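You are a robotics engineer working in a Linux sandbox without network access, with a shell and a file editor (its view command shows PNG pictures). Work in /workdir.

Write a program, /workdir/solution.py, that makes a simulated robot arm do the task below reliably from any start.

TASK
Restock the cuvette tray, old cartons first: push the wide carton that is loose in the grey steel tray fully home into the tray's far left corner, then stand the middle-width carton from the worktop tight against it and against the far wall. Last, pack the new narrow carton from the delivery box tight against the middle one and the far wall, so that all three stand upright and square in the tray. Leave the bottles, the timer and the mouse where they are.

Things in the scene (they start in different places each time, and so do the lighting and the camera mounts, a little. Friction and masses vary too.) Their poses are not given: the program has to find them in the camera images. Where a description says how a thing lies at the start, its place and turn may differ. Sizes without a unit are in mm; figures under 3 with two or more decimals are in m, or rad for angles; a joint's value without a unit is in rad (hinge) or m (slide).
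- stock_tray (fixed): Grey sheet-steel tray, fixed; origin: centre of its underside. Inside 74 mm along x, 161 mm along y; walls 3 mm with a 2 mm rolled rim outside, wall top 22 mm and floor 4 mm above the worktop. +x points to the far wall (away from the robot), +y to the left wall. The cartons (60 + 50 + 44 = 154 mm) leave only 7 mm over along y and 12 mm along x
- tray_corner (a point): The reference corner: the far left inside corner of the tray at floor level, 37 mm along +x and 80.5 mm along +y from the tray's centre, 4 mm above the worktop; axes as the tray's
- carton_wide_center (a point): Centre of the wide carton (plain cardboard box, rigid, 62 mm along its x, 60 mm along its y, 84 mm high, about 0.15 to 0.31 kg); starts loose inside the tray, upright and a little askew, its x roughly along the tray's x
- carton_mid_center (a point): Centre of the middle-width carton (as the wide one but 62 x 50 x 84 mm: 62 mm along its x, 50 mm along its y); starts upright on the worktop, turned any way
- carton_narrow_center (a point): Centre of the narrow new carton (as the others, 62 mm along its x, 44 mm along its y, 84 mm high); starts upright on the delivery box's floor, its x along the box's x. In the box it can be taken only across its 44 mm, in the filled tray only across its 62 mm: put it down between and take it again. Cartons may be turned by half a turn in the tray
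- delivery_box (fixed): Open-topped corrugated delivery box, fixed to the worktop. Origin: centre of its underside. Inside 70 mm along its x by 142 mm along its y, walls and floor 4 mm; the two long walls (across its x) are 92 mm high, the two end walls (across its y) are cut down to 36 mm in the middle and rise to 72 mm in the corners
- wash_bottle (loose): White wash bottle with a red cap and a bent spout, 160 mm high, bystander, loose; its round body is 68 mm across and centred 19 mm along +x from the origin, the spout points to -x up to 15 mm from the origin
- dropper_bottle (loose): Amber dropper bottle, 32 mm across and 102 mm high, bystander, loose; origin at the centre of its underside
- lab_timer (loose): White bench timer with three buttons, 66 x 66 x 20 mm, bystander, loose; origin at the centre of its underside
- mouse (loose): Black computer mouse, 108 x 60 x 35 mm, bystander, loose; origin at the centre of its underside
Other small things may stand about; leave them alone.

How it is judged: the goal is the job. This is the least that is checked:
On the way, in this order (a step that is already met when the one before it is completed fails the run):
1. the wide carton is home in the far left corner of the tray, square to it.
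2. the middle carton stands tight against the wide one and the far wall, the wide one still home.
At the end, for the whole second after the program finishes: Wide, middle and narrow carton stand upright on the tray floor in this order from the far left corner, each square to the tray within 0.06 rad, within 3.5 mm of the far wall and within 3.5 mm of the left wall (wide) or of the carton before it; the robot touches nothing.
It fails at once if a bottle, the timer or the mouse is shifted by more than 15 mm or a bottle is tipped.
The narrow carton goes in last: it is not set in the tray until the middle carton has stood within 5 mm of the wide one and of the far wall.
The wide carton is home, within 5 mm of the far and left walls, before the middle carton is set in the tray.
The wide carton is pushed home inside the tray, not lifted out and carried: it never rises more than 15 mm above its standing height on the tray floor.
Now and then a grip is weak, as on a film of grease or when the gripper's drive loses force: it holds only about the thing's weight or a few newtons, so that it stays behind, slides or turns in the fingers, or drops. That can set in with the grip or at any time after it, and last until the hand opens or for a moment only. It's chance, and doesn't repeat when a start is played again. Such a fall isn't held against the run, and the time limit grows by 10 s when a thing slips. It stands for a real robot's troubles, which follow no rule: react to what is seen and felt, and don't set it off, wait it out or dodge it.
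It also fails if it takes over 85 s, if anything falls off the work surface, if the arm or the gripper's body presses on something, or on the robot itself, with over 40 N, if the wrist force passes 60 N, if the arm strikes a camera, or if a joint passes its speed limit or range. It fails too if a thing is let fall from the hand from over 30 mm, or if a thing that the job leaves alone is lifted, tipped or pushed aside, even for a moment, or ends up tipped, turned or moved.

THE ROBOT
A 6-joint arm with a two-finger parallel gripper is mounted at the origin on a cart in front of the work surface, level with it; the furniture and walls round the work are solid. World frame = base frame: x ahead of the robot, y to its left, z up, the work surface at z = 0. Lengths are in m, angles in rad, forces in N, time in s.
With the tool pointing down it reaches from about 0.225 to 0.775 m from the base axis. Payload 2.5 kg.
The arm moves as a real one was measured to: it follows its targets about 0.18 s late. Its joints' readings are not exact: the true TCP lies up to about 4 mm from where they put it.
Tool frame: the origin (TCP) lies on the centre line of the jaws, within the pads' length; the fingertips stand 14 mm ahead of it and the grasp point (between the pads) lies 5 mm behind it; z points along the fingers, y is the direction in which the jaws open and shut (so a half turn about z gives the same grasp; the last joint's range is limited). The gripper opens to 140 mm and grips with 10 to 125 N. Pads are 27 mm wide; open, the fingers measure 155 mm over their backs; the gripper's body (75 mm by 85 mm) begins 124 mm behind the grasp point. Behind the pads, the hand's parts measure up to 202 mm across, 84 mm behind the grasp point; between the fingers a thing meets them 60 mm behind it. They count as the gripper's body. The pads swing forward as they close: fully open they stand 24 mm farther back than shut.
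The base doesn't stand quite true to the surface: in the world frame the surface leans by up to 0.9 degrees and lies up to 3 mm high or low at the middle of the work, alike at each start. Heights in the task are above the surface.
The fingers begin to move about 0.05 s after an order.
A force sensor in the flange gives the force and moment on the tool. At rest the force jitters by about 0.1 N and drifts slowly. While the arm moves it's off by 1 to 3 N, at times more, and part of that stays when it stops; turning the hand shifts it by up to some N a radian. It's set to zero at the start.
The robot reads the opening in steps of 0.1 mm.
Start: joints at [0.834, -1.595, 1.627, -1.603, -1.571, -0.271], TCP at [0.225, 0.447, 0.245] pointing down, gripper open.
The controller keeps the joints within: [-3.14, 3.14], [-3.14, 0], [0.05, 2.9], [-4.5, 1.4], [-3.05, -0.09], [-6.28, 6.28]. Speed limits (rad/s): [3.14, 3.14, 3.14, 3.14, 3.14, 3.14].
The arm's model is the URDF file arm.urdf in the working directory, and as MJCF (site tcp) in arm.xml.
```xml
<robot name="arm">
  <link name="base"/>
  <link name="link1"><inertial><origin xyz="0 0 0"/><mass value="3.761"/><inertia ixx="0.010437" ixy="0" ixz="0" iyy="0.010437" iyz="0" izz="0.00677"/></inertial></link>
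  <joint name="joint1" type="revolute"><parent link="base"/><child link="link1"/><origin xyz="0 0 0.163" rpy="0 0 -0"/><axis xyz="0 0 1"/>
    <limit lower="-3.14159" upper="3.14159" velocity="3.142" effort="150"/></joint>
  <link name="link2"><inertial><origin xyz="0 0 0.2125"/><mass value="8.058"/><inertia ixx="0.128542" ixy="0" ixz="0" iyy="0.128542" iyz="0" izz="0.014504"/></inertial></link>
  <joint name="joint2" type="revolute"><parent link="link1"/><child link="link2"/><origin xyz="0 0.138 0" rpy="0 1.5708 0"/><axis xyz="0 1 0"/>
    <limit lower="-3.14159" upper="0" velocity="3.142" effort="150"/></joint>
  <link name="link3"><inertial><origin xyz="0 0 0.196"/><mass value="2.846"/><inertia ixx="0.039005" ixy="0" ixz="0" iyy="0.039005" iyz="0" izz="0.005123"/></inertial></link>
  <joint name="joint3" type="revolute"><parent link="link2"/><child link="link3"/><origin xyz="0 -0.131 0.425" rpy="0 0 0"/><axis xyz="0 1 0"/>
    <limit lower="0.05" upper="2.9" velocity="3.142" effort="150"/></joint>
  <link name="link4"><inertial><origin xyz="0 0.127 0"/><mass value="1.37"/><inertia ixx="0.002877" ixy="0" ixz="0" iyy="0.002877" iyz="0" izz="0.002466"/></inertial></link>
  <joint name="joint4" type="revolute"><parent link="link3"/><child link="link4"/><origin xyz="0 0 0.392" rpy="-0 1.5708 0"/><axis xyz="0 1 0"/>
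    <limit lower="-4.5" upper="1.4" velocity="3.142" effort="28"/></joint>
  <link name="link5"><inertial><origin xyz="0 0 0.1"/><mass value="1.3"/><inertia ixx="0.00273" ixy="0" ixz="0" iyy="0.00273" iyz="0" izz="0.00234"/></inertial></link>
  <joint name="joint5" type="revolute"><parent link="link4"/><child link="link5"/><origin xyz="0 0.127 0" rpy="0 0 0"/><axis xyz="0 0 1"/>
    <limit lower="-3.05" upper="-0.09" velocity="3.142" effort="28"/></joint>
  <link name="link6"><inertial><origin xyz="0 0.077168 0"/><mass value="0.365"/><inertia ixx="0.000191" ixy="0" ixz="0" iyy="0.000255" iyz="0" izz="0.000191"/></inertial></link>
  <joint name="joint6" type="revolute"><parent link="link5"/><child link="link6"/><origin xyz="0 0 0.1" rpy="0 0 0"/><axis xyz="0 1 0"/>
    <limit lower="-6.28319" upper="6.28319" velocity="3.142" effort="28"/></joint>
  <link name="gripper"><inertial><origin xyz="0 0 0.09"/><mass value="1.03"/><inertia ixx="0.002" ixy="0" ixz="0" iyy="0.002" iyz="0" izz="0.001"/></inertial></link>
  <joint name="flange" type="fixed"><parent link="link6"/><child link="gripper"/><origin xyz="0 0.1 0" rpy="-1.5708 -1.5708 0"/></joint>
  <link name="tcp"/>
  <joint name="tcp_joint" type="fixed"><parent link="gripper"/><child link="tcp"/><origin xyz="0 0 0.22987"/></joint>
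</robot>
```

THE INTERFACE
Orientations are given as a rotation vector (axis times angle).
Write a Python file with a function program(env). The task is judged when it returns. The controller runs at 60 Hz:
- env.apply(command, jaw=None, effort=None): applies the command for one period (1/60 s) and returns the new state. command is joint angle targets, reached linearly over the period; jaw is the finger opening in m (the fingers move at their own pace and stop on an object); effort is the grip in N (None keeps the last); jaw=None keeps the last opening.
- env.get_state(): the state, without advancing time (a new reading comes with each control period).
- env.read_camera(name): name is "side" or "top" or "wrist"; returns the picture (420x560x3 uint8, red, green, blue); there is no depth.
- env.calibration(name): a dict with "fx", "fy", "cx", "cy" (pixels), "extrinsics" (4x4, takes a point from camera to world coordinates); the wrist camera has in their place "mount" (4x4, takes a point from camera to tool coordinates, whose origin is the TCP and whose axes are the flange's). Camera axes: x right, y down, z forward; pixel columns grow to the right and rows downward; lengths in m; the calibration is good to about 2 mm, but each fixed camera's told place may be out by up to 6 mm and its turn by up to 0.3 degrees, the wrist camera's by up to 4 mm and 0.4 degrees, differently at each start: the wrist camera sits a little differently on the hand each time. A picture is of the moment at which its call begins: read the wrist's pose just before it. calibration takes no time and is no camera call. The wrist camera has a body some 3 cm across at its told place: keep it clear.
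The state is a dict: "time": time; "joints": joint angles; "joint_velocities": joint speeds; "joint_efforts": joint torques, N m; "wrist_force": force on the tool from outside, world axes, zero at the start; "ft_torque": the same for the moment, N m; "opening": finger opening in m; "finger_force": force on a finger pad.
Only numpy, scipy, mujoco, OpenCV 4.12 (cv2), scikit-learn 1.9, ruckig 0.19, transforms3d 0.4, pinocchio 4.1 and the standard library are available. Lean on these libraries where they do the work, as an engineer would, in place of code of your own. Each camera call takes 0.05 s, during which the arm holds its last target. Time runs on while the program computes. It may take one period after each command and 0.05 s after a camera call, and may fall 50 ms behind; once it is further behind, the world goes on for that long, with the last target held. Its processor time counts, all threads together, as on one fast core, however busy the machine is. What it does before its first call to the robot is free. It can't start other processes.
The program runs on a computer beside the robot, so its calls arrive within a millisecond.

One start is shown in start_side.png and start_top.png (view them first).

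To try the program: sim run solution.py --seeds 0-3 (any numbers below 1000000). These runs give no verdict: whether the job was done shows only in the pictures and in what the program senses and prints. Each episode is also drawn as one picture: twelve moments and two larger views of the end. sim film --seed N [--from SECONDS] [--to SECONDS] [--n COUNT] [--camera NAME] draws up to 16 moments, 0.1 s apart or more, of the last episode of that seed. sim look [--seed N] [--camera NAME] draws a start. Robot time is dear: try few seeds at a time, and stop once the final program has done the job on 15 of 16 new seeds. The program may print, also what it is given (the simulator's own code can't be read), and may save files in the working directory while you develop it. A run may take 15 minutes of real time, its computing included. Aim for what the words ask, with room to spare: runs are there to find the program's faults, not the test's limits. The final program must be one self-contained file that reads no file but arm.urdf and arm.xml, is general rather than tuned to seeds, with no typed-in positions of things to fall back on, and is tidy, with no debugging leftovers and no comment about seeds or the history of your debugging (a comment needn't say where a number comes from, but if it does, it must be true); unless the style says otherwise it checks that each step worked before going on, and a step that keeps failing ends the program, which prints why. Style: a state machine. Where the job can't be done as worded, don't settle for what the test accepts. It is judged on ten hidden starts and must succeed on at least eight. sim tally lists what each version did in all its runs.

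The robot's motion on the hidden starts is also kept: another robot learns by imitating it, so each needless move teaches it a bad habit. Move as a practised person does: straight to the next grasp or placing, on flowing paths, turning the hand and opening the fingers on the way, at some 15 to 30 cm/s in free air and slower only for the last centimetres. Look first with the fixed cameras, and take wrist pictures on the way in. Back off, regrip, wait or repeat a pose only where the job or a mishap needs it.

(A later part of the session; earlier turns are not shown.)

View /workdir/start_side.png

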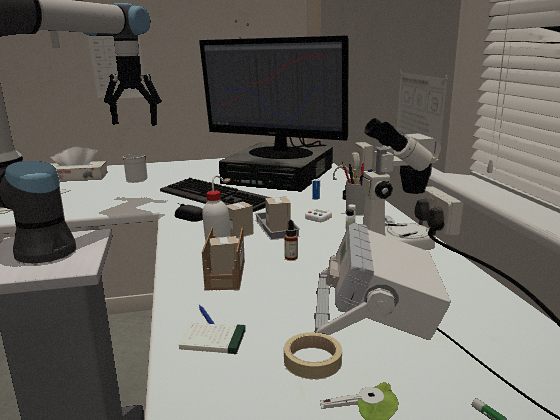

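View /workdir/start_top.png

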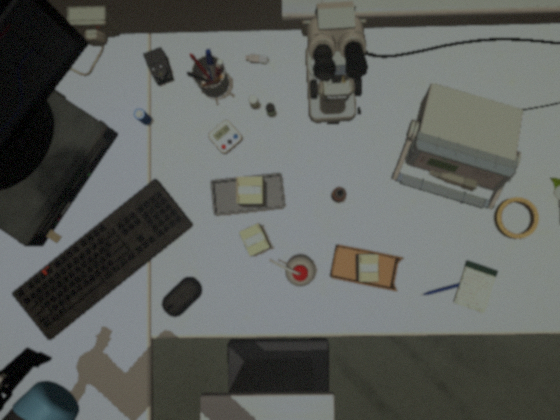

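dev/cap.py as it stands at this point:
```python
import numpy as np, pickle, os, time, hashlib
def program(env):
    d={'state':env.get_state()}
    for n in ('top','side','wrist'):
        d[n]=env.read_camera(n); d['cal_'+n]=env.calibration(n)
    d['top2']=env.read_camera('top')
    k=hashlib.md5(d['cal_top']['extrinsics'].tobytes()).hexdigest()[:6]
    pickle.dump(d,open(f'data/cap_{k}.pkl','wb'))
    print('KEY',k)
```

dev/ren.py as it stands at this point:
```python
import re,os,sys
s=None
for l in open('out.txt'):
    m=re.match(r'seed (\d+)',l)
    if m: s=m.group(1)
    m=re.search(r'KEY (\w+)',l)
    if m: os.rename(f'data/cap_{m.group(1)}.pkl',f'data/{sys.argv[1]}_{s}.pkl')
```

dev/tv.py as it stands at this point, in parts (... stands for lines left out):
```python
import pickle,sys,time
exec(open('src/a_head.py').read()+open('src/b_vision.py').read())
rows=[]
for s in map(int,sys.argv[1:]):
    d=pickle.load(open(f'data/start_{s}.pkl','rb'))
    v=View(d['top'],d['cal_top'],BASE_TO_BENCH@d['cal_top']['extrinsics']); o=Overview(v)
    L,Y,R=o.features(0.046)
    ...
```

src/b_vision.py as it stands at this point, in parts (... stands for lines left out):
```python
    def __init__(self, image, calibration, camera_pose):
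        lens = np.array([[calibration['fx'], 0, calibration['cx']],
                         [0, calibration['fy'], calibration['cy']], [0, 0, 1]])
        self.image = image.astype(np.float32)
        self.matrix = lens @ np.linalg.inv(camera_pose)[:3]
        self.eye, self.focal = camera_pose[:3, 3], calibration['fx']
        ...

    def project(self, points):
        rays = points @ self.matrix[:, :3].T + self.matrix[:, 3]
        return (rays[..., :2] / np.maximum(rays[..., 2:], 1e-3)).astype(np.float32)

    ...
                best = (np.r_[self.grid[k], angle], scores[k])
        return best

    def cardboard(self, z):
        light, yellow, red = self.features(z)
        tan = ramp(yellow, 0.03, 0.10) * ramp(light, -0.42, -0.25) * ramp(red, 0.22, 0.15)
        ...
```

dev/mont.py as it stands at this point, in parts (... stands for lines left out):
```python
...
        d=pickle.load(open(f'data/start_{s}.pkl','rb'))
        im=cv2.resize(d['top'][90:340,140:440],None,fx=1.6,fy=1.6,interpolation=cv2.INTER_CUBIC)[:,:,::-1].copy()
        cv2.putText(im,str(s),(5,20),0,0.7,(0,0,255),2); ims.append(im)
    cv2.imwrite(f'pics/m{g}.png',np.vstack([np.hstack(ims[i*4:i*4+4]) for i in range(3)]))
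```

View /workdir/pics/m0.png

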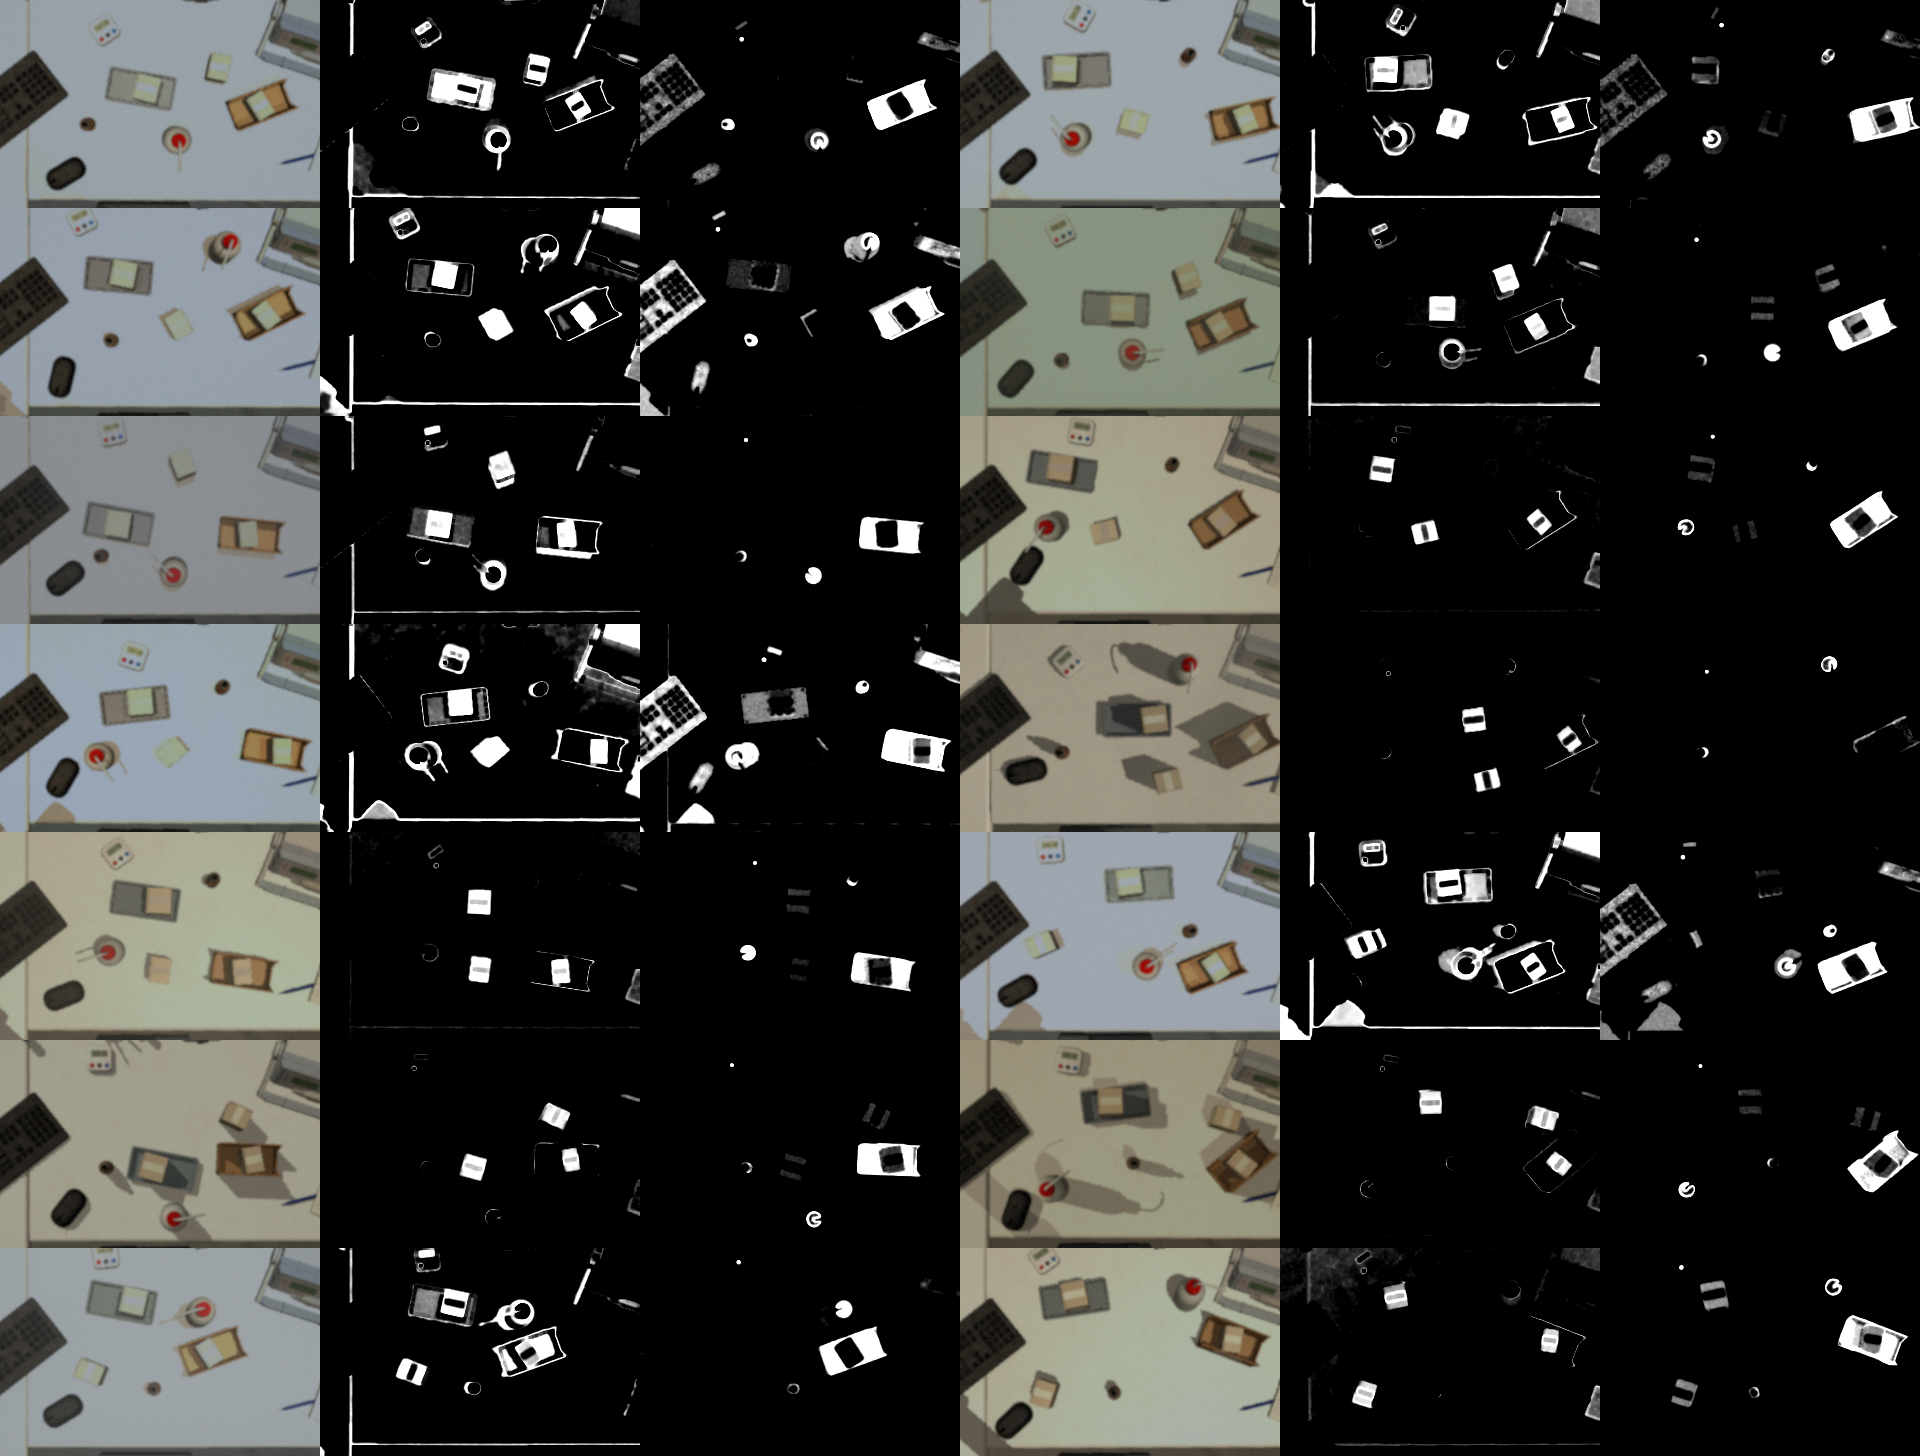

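```bash
cd /workdir; sim run dev/cap.py --seeds 24-63 > out.txt; python dev/ren.py start
python - <<'E'
s=open('src/b_vision.py').read()
i=s.index('    def cardboard(self, z):')
s=s[:i]+'''    def find_wash_bottle(self):
        """Its spot, turned the way the spout points: the white spout cuts a notch in the red cap."""
        redness = self.features(WASH_HEIGHT)[2]
        spot, contrast = self.match(np.clip(redness, 0, 1.5), [1.7 * CAP_RADIUS] * 2, [0])
        if contrast < 0.25:
            raise Failure('the top camera does not show the wash bottle')
        angles = np.arange(0, 2 * np.pi, 0.05)
        rays = np.stack([np.cos(angles), np.sin(angles)], axis=-1)[:, None]
        cap = self.near(spot, [3 * CAP_RADIUS] * 2) & (redness > 0.5 * redness[self.near(spot, [0.04] * 2)].max())
        centre = np.array(cv2.minEnclosingCircle(self.grid[cap].astype(np.float32) * 1000)[0]) / 1000
        radii = np.linspace(0.5, 0.85, 4)[:, None] * CAP_RADIUS
        eye = self.view.eye
        root = eye[:2] + (centre - eye[:2]) * 1
        ring = light_and_tint(self.view.colours(at_height(centre + rays * radii, WASH_HEIGHT)))[2]
        notch = rays[np.argmin(ring.mean(axis=1)), 0] * radii.mean()
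        rise = (SPOUT_HEIGHT - 0.01 - WASH_HEIGHT) / (eye[2] - WASH_HEIGHT)
        heading = notch + (eye[:2] - centre - notch) * rise
        return np.r_[centre, np.arctan2(heading[1], heading[0])]

    def find_box(self):
        _, yellow, red = self.features(BOX_HEIGHT / 2)
        angles = np.arange(-1.55, 1.55, 0.07)
        spot, contrast = self.match(np.clip(yellow + red, 0, 0.7), BOX_OUTSIDE + 0.004, angles)
        if contrast < 0.05:
            raise Failure('the top camera does not show the delivery box')
        return spot

    def find_tray(self, allowed):
        light, yellow, _ = self.features(TRAY_ROLL)
        shade = -light - np.minimum(yellow, 0)
        slopes = [cv2.Sobel(shade, -1, dx, 1 - dx, scale=0.25) for dx in (0, 1)]
        best = (None, 0)
        for angle in np.arange(-0.7, 0.7, 0.05):
            sides = []
            for normal in ([1, 0], [-1, 0], [0, 1], [0, -1]):
                ends = (normal + np.outer([-0.9, 0.9], normal[::-1])) * TRAY_OUTSIDE / 2
                kernel = np.zeros((81, 81), np.float32)
                a, b = np.round(turned(ends, angle)[:, ::-1] / self.CELL + 40).astype(int)
                cv2.line(kernel, a, b, 1)
                nx, ny = turned(normal, angle)
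                rise = np.clip(-(nx * slopes[0] + ny * slopes[1]), 0, 0.2).astype(np.float32)
                sides.append(cv2.filter2D(rise, -1, kernel / kernel.sum()))
            scores = np.where(allowed, np.mean(sides, axis=0) + np.min(sides, axis=0), 0)
            k = np.unravel_index(np.argmax(scores), scores.shape)
            if scores[k] > best[1]:
                best = (np.r_[self.grid[k], angle], scores[k])
        self.dbg=best[1]
        if best[1] < 0.1:
            raise Failure('the top camera does not show the tray')
        return fit_outline(self.view, best[0], TRAY_OUTSIDE, TRAY_ROLL, tray_edge, 0.004, 0.03)[0]

    def find_dropper(self, allowed):
        light, yellow, red = self.features(0.6 * DROPPER_HEIGHT)
        likeness = np.clip(-light, 0, 0.8) + 2 * np.clip(red, 0, 0.4)
        spot, contrast = self.match(likeness, [1.8 * DROPPER_RADIUS] * 2, [0], allowed)
        self.dbg=contrast
        if contrast < 0.3:
            raise Failure('the top camera does not show the dropper bottle')
        return spot

    def find_carton(self, name, base, allowed, angles):
        """A carton on the worktop stands out by its tan, one in the tray or the box by its brightness."""
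        carton = Carton(name, None, base)
        light, yellow, red = self.features(carton.top)
        if base:
            likeness = np.minimum(light, 0) + 0.5 * np.clip(yellow, 0, 0.2) - np.maximum(red - 0.1, 0)
        else:
            likeness = np.clip(yellow, 0, 0.2) * np.clip((light + 0.45) / 0.25, 0, 1)
        spot, contrast = self.match(likeness, carton.size, angles, allowed)
        fits = [fit_outline(self.view, spot + [0, 0, turn], carton.size, carton.top, carton_edge, 0.008, 0.15)
                for turn in ([0] if base else [0, np.pi / 2])]
        carton.spot = max(fits, key=lambda fit: fit[1])[0]
        self.dbg=contrast,[round(f[1],2) for f in fits]
        return carton

'''
open('src/b_vision.py','w').write(s)
E
cat > dev/tv.py <<'E'
import pickle,sys,time
exec(open('src/a_head.py').read()+open('src/b_vision.py').read())
ims=[]
for s in range(int(sys.argv[1]),int(sys.argv[2])):
    d=pickle.load(open(f'data/start_{s}.pkl','rb')); t=time.process_time()
    v=View(d['top'],d['cal_top'],BASE_TO_BENCH@d['cal_top']['extrinsics']); o=Overview(v); db=[]
    wash=o.find_wash_bottle(); box=o.find_box(); tray=o.find_tray(~o.near(box,BOX_OUTSIDE+.06)); db.append(o.dbg)
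    free=~(o.near(box,BOX_OUTSIDE+.04)|o.near(tray,TRAY_OUTSIDE+.04)|o.near(wash,[.1,.1]))
    dr=o.find_dropper(free); db.append(o.dbg)
    w=o.find_carton('wide',.004,o.near(tray,[.025,.115]),tray[2]+np.arange(-.24,.25,.08)); db.append(o.dbg)
    n=o.find_carton('narrow',.004,o.near(box,[.025,.11]),box[2]+np.arange(-.24,.25,.08)); db.append(o.dbg)
    m=o.find_carton('middle',0,free,np.arange(0,np.pi,.13)); db.append(o.dbg)
    print(s,'%.2f'%(time.process_time()-t),str(db).replace('np.float64','').replace('np.float32','')[:0],np.round([db[0],db[1],db[2][0],db[3][0],db[4][0]],2),np.round(db[4][1],2),'tray',tray.round(2),'wash',(to_local(tray,wash[:2])*1e3).round(),'w',(to_local(tray,w.spot[:2])*1e3).round(),round(w.spot[2]-tray[2],2),'n',(to_local(box,n.spot[:2])*1e3).round(),round(n.spot[2]-box[2],2))
    K=1.6; im=cv2.resize(d['top'],None,fx=K,fy=K,interpolation=cv2.INTER_CUBIC)[:,:,::-1].copy()
    def poly(P,z,c): cv2.polylines(im,[(((v.project(at_height(P,z))+.5)*K-.5)*16).astype('i4')],True,c,1,cv2.LINE_AA,4)
    poly(corners(tray,TRAY_OUTSIDE),.02,(255,0,0)); poly(corners(box,BOX_OUTSIDE),.092,(255,0,0))
    for c in (w,n,m): poly(corners(c.spot,c.size),c.top,(0,0,255))
    poly(corners(dr,np.array([.032,.032])),.06,(0,255,0)); poly(to_bench(wash,[[0,0],[.08,0]]),.19,(0,255,0))
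    im=im[150:520,240:720].copy(); cv2.putText(im,str(s),(5,20),0,0.7,(0,0,255),2); ims.append(im)
for g in range(len(ims)//16): cv2.imwrite(f'pics/m{g}.png',np.vstack([np.hstack(ims[g*16+i*4:g*16+i*4+4]) for i in range(4)]))
E
python dev/tv.py 0 64
```

View /workdir/pics/m0.png

```text
0 0.88  [0.36 0.67 0.34 0.38 0.09] [1.   0.45] tray [ 0.66 -0.08 -0.21] wash [ -21. -146.] w [ 0. 23.] 0.06 n [  2. -15.] 0.16
1 0.93  [0.36 0.72 0.41 0.48 0.11] [1.   0.64] tray [ 0.69 -0.02  0.19] wash [ -12. -171.] w [ -0. -16.] -0.04 n [1. 7.] 0.14
2 0.99  [0.37 0.73 0.38 0.57 0.11] [1.   0.51] tray [ 0.55  0.04 -0.17] wash [-115.   10.] w [ 0. 11.] -0.1 n [3. 6.] 0.21
3 0.99  [0.4  0.74 0.33 0.44 0.08] [1.   0.45] tray [ 0.51 -0.1   0.03] wash [ 184. -133.] w [ -1. -13.] -0.09 n [1. 2.] 0.23
4 1.00  [0.35 0.85 0.24 0.51 0.11] [1.   0.47] tray [ 0.57 -0.01 -0.17] wash [-108. -112.] w [  1. -16.] -0.08 n [0. 6.] 0.21
5 1.01  [0.38 0.88 0.34 0.58 0.1 ] [0.68 0.76] tray [ 0.62  0.04 -0.08] wash [  86. -259.] w [ -2. -17.] -0.11 n [ 1. 10.] 0.19
6 1.00  [0.34 0.7  0.32 0.35 0.07] [1.   0.74] tray [ 0.52  0.04 -0.18] wash [ -95. -157.] w [-0. -3.] 0.02 n [-1.  9.] 0.15
7 0.85  [0.36 0.82 0.32 0.64 0.13] [1.   0.77] tray [ 0.67 -0.05 -0.12] wash [-220.  149.] w [-2. 19.] 0.09 n [ 2. -4.] 0.16
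8 0.93  [0.35 0.93 0.31 0.53 0.11] [0.62 0.99] tray [0.59 0.   0.12] wash [-117.   97.] w [  1. -16.] -0.04 n [ -2. -12.] 0.19
9 0.68  [0.31 0.77 0.34 0.62 0.12] [1.   0.47] tray [ 0.64 -0.03  0.17] wash [-181.  -12.] w [  2. -22.] 0.02 n [2. 8.] 0.23
10 0.72  [0.39 0.7  0.32 0.38 0.1 ] [1.   0.52] tray [ 0.62 -0.02 -0.13] wash [-141.   61.] w [ -2. -36.] 0.09 n [0. 4.] 0.22
11 0.82  [0.34 0.69 0.46 0.55 0.1 ] [1.   0.47] tray [ 0.47 -0.07 -0.19] wash [-107.  -45.] w [ 0. 24.] -0.09 n [-1. -8.] 0.19
12 0.69  [0.33 0.77 0.28 0.6  0.15] [1.   0.47] tray [ 0.62 -0.08 -0.18] wash [-114.  -91.] w [1. 5.] -0.05 n [ 2. -9.] 0.21
13 0.71  [0.36 0.65 0.24 0.45 0.08] [1.   0.49] tray [0.67 0.04 0.09] wash [ -66. -215.] w [-0. -5.] 0.11 n [  3. -13.] 0.2
14 0.86  [0.32 0.72 0.34 0.59 0.11] [1.   0.77] tray [0.67 0.05 0.15] wash [ -38. -281.] w [-1. -5.] 0.05 n [-4.  4.] 0.19
15 0.88  [0.32 0.61 0.32 0.31 0.09] [1.   0.45] tray [ 0.66  0.04 -0.16] wash [  -1. -201.] w [ -1. -34.] -0.05 n [-2. 10.] 0.23
16 0.77  [0.37 0.76 0.38 0.57 0.09] [1.   0.75] tray [0.61 0.05 0.02] wash [-171.    3.] w [-3. 25.] -0.07 n [3. 1.] 0.18
17 0.81  [0.36 0.72 0.31 0.49 0.13] [1.   0.72] tray [ 0.54 -0.05 -0.04] wash [-103.  -44.] w [  1. -16.] 0.02 n [ 1. 12.] 0.14
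18 0.95  [0.38 0.75 0.34 0.51 0.1 ] [1.   0.47] tray [ 0.65  0.09 -0.17] wash [-148.   -4.] w [-0. -3.] 0.02 n [ 1. 10.] 0.17
19 1.00  [0.38 0.72 0.32 0.57 0.14] [1.   0.61] tray [ 0.61  0.03 -0.18] wash [ 103. -163.] w [-1.  7.] 0.01 n [-4.  3.] 0.19
20 0.80  [0.24 0.65 0.52 0.4  0.07] [0.99 0.45] tray [ 0.55 -0.1   0.03] wash [ 119. -118.] w [ -2. -41.] 0.09 n [  3. -17.] 0.18
21 0.84  [0.36 0.57 0.38 0.45 0.12] [1.   0.69] tray [ 0.64  0.04 -0.03] wash [-169.  -82.] w [  1. -29.] -0.13 n [-1. -6.] 0.16
22 0.83  [0.32 0.87 0.28 0.59 0.1 ] [0.99 0.48] tray [ 0.66 -0.11  0.04] wash [-205.   -4.] w [-1. 28.] 0.09 n [ 2. -6.] 0.25
23 0.72  [0.36 0.66 0.46 0.6  0.09] [1.  0.7] tray [ 0.63 -0.05  0.11] wash [-195.  179.] w [-2. 13.] -0.07 n [4. 6.] 0.19
24 0.71  [0.33 0.79 0.35 0.57 0.06] [0.64 0.6 ] tray [ 0.6   0.05 -0.17] wash [-160.   63.] w [-1. 21.] 0.0 n [ 4. -3.] 0.2
25 0.72  [0.31 0.56 0.36 0.47 0.08] [1.   0.53] tray [ 0.62 -0.05 -0.02] wash [-181.  -57.] w [ -3. -29.] 0.04 n [4. 6.] 0.17
26 0.72  [0.37 0.64 0.38 0.46 0.14] [1.   0.47] tray [ 0.62 -0.01  0.16] wash [  35. -157.] w [ -3. -25.] 0.06 n [-1. 10.] 0.17
27 0.85  [0.38 0.73 0.41 0.61 0.12] [1.   0.78] tray [0.62 0.05 0.14] wash [-161.  -77.] w [-2. 19.] 0.07 n [ 2. -2.] 0.22
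28 0.72  [0.34 0.7  0.47 0.57 0.11] [1.   0.47] tray [ 0.65  0.06 -0.17] wash [-269.   21.] w [ -2. -21.] 0.1 n [  2. -12.] 0.2
29 0.77  [0.4  0.86 0.35 0.59 0.15] [1.   0.76] tray [ 0.61 -0.01 -0.19] wash [   8. -186.] w [-1. 27.] -0.08 n [2. 1.] 0.19
30 0.78  [0.37 0.61 0.37 0.6  0.08] [1.   0.51] tray [ 0.59 -0.06 -0.09] wash [ 100. -137.] w [-0. 24.] 0.11 n [ 1. -9.] 0.13
31 0.93  [0.29 0.71 0.42 0.66 0.12] [1.   0.76] tray [ 0.64 -0.09 -0.03] wash [-231.  -51.] w [  5. -44.] -0.06 n [  2. -10.] 0.15
32 0.95  [0.32 0.78 0.22 0.51 0.05] [0.75 0.72] tray [ 0.59  0.   -0.08] wash [  52. -180.] w [-0. 26.] 0.06 n [ 2. 11.] 0.17
33 0.86  [0.28 0.78 0.36 0.58 0.1 ] [1.   0.49] tray [ 0.66 -0.    0.03] wash [-209.  -76.] w [ -0. -19.] -0.08 n [3. 4.] 0.2
34 0.72  [0.34 0.6  0.36 0.46 0.11] [0.99 0.67] tray [ 0.58 -0.07 -0.06] wash [-179.  124.] w [ -0. -34.] 0.07 n [-11.  -1.] 0.14
35 0.71  [0.34 0.56 0.29 0.48 0.14] [1.   0.75] tray [ 0.67 -0.04  0.09] wash [ -33. -175.] w [-0. 18.] 0.09 n [5. 1.] 0.18
36 0.74  [0.33 0.74 0.27 0.51 0.1 ] [0.55 0.58] tray [ 0.6  -0.07 -0.02] wash [  31. -158.] w [-1. -8.] 0.07 n [3. 9.] 0.19
37 0.83  [0.39 0.78 0.3  0.49 0.11] [1.   0.48] tray [ 0.51 -0.01  0.08] wash [-129.   55.] w [ -0. -10.] -0.11 n [  0. -13.] 0.16
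38 0.68  [0.32 0.67 0.28 0.46 0.13] [1.   0.74] tray [0.62 0.04 0.06] wash [-153. -139.] w [  1. -40.] -0.01 n [0. 4.] 0.19
39 0.70  [0.35 0.8  0.31 0.55 0.14] [1.   0.73] tray [ 0.66 -0.05 -0.08] wash [  38. -155.] w [-3. 14.] -0.06 n [ -1. -10.] 0.17
40 0.69  [0.4  0.64 0.41 0.45 0.11] [1.   0.47] tray [ 0.57 -0.02 -0.19] wash [-130. -109.] w [-0. 25.] -0.02 n [ -2. -15.] 0.15
41 0.70  [0.31 0.7  0.18 0.36 0.08] [1.   0.45] tray [ 0.67 -0.01  0.13] wash [  -4. -223.] w [  3. -19.] 0.02 n [ 4. -2.] 0.2
42 0.70  [0.31 0.63 0.37 0.47 0.09] [1.   0.47] tray [0.57 0.05 0.06] wash [  74. -272.] w [-2. 28.] 0.08 n [5. 7.] 0.15
43 0.70  [0.39 0.85 0.33 0.53 0.16] [1.   0.47] tray [ 0.57 -0.04  0.14] wash [-100.  162.] w [ -1. -29.] -0.06 n [-21.  -7.] 0.18
44 0.70  [0.39 0.69 0.44 0.55 0.09] [1.   0.47] tray [0.61 0.05 0.17] wash [-153.  113.] w [-3. 16.] -0.02 n [0. 9.] 0.15
45 0.71  [0.36 0.65 0.45 0.51 0.08] [1.   0.47] tray [0.6  0.   0.12] wash [-160.  -99.] w [-1. 13.] 0.02 n [ 3. -1.] 0.16
46 0.68  [0.35 0.8  0.35 0.58 0.12] [1.   0.47] tray [ 0.63  0.05 -0.03] wash [-119. -173.] w [-0. -7.] 0.02 n [  2. -11.] 0.2
47 0.69  [0.37 0.79 0.38 0.47 0.1 ] [1.   0.75] tray [ 0.57  0.01 -0.15] wash [ 112. -213.] w [  0. -21.] 0.07 n [0. 6.] 0.19
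48 0.69  [0.37 0.78 0.41 0.65 0.13] [1.   0.69] tray [ 0.51 -0.08  0.07] wash [-16. 204.] w [ 1. 18.] 0.01 n [-2. -7.] 0.12
49 0.78  [0.37 0.62 0.37 0.52 0.13] [1.   0.75] tray [0.62 0.03 0.05] wash [  31. -228.] w [ -2. -44.] 0.12 n [2. 3.] 0.2
50 0.73  [0.39 0.61 0.42 0.58 0.08] [1.   0.47] tray [ 0.59 -0.01  0.17] wash [-136.  126.] w [-1. -5.] 0.06 n [4. 4.] 0.16
51 0.81  [0.39 0.82 0.38 0.57 0.09] [0.58 0.62] tray [ 0.6  -0.11  0.2 ] wash [-172.  -20.] w [ -2. -17.] 0.01 n [1. 7.] 0.18
52 0.80  [0.39 0.71 0.48 0.51 0.09] [1.   0.48] tray [ 0.58  0.02 -0.2 ] wash [-123.   32.] w [-2. 27.] -0.11 n [  3. -17.] 0.17
53 0.77  [0.39 0.74 0.42 0.5  0.09] [1.   0.47] tray [ 0.57 -0.05  0.18] wash [-129.  -31.] w [-1.  3.] 0.04 n [-0.  2.] 0.19
54 0.70  [0.37 0.58 0.3  0.38 0.08] [0.35 0.51] tray [0.53 0.02 0.16] wash [-119.   66.] w [ -0. -44.] -0.1 n [-0. -6.] 0.15
55 0.69  [0.31 0.84 0.42 0.61 0.14] [1.   0.47] tray [ 0.63  0.01 -0.02] wash [  49. -234.] w [ 3. 16.] -0.09 n [ 2. 10.] 0.18
56 0.69  [0.36 0.64 0.51 0.58 0.1 ] [0.99 0.49] tray [ 0.68 -0.1   0.21] wash [-250.  228.] w [ -2. -36.] -0.04 n [  3. -17.] 0.22
57 0.70  [0.4  0.76 0.37 0.52 0.14] [1.   0.48] tray [ 0.55 -0.05  0.12] wash [-69. 163.] w [-0. 22.] -0.02 n [-0. -6.] 0.24
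58 0.69  [0.38 0.59 0.31 0.39 0.1 ] [1.   0.57] tray [ 0.62 -0.06  0.13] wash [-116.  -18.] w [-2. 15.] -0.06 n [-1. 12.] 0.17
59 0.69  [0.36 0.8  0.31 0.47 0.11] [1.   0.48] tray [ 0.61 -0.05 -0.04] wash [   3. -210.] w [ -1. -33.] 0.1 n [ 1. -2.] 0.18
60 0.69  [0.32 0.69 0.34 0.59 0.12] [1.   0.55] tray [ 0.64 -0.1   0.2 ] wash [  47. -146.] w [-0. -4.] 0.11 n [2. 8.] 0.17
61 0.69  [0.4  0.79 0.38 0.53 0.08] [1.   0.47] tray [ 0.56 -0.07  0.07] wash [-185.  -33.] w [-0. 28.] 0.11 n [2. 2.] 0.18
62 0.69  [0.37 0.76 0.36 0.53 0.09] [0.75 0.74] tray [ 0.6  -0.01 -0.09] wash [-115. -118.] w [-2. 25.] 0.09 n [ 1. -7.] 0.21
63 0.70  [0.34 0.58 0.33 0.46 0.13] [1.   0.76] tray [0.66 0.07 0.04] wash [-229.   52.] w [ -2. -34.] -0.09 n [ 2. -5.] 0.2
```

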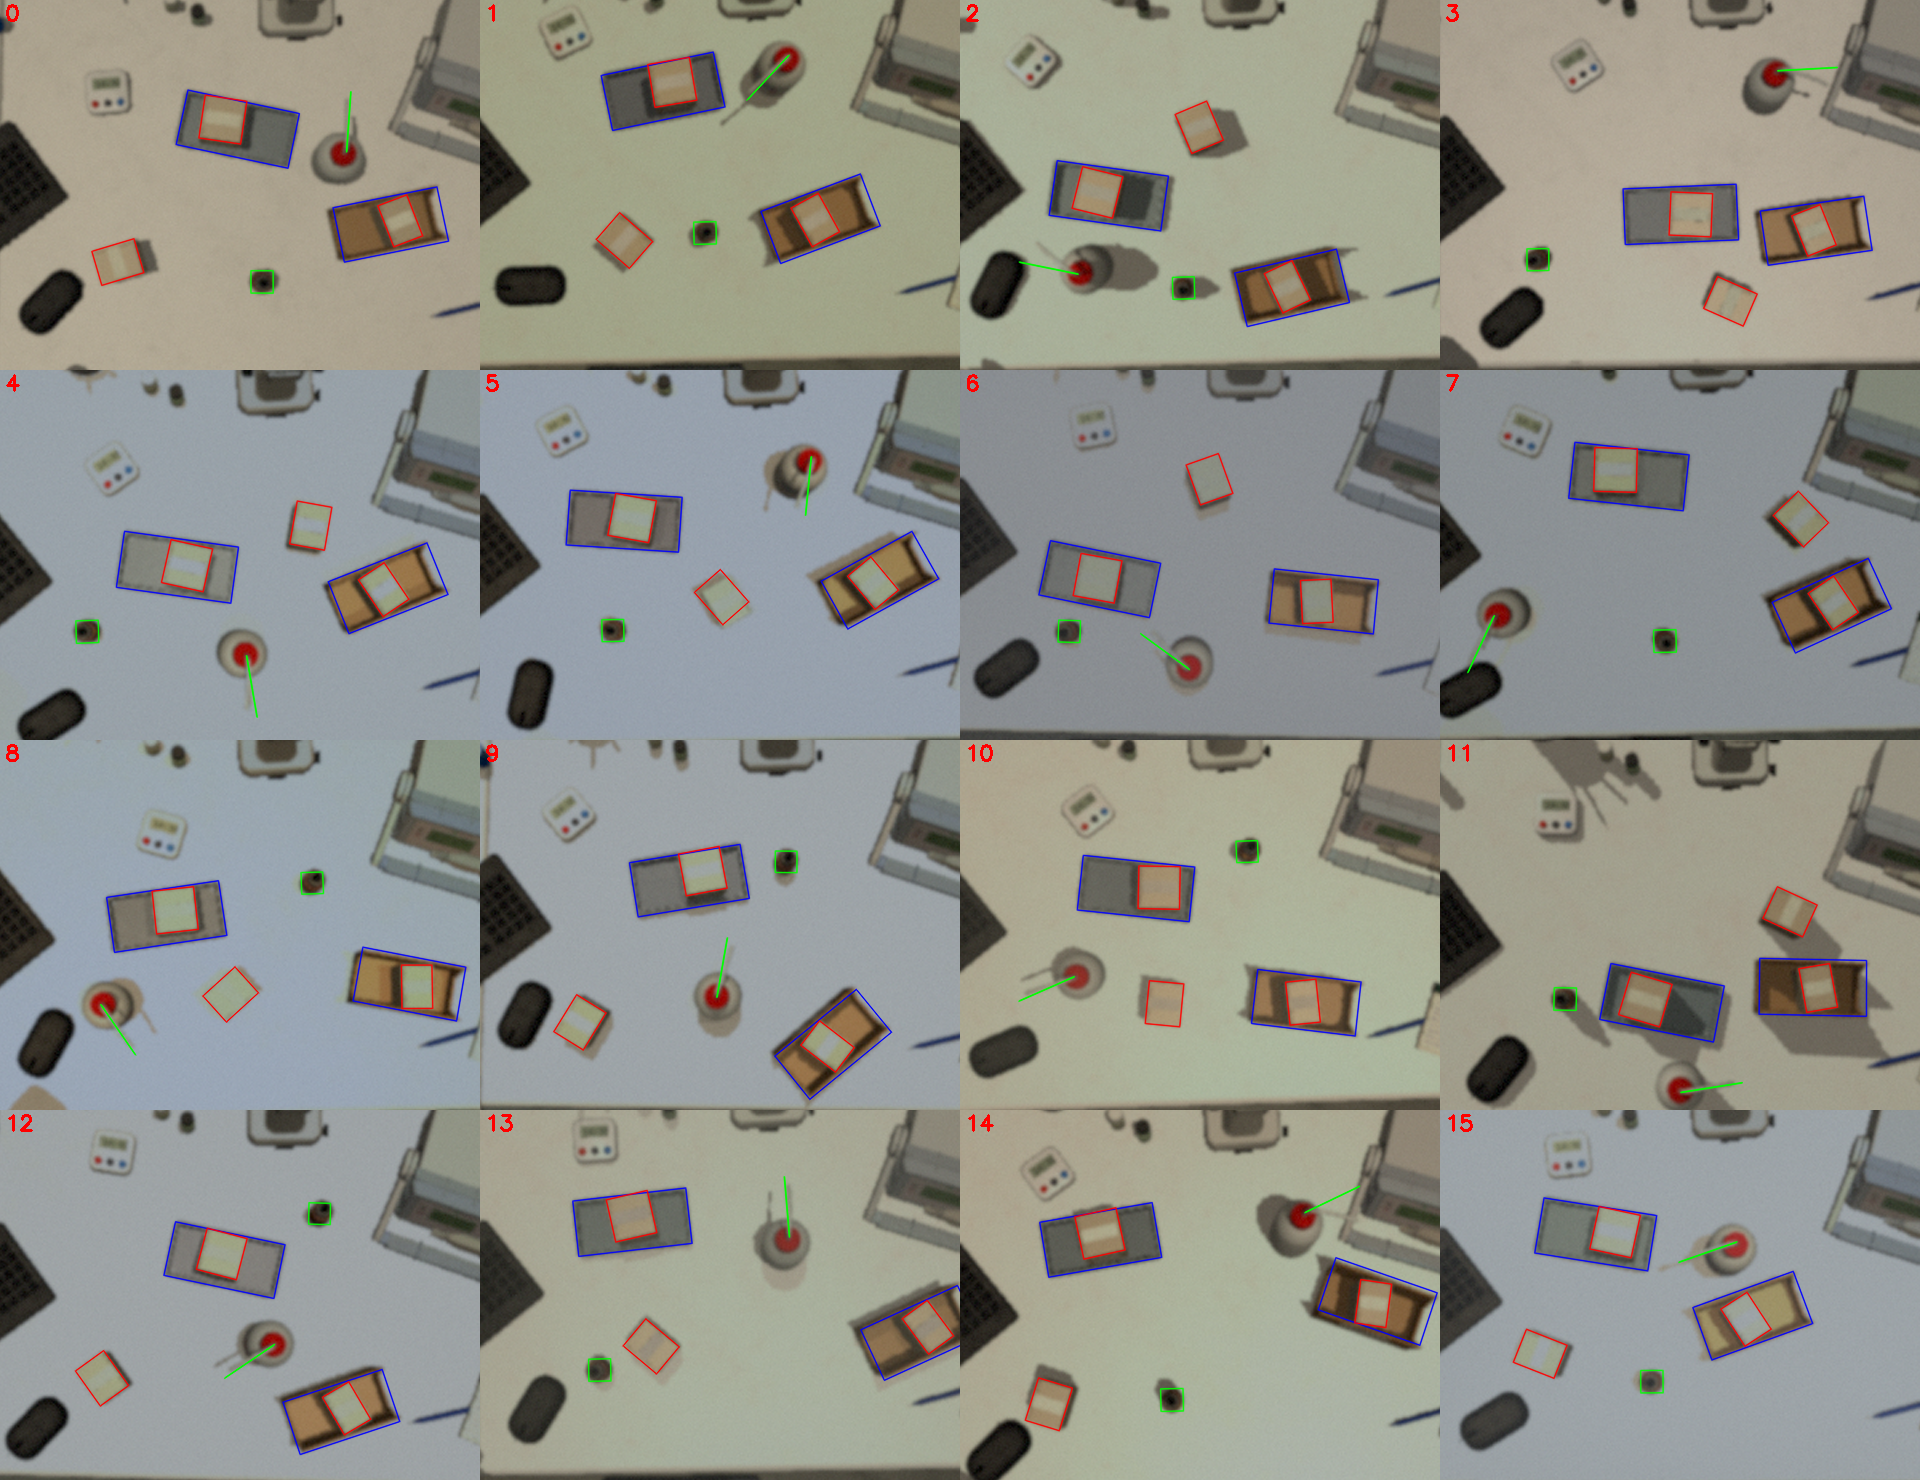

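View /workdir/pics/m2.png

View /workdir/pics/m3.png

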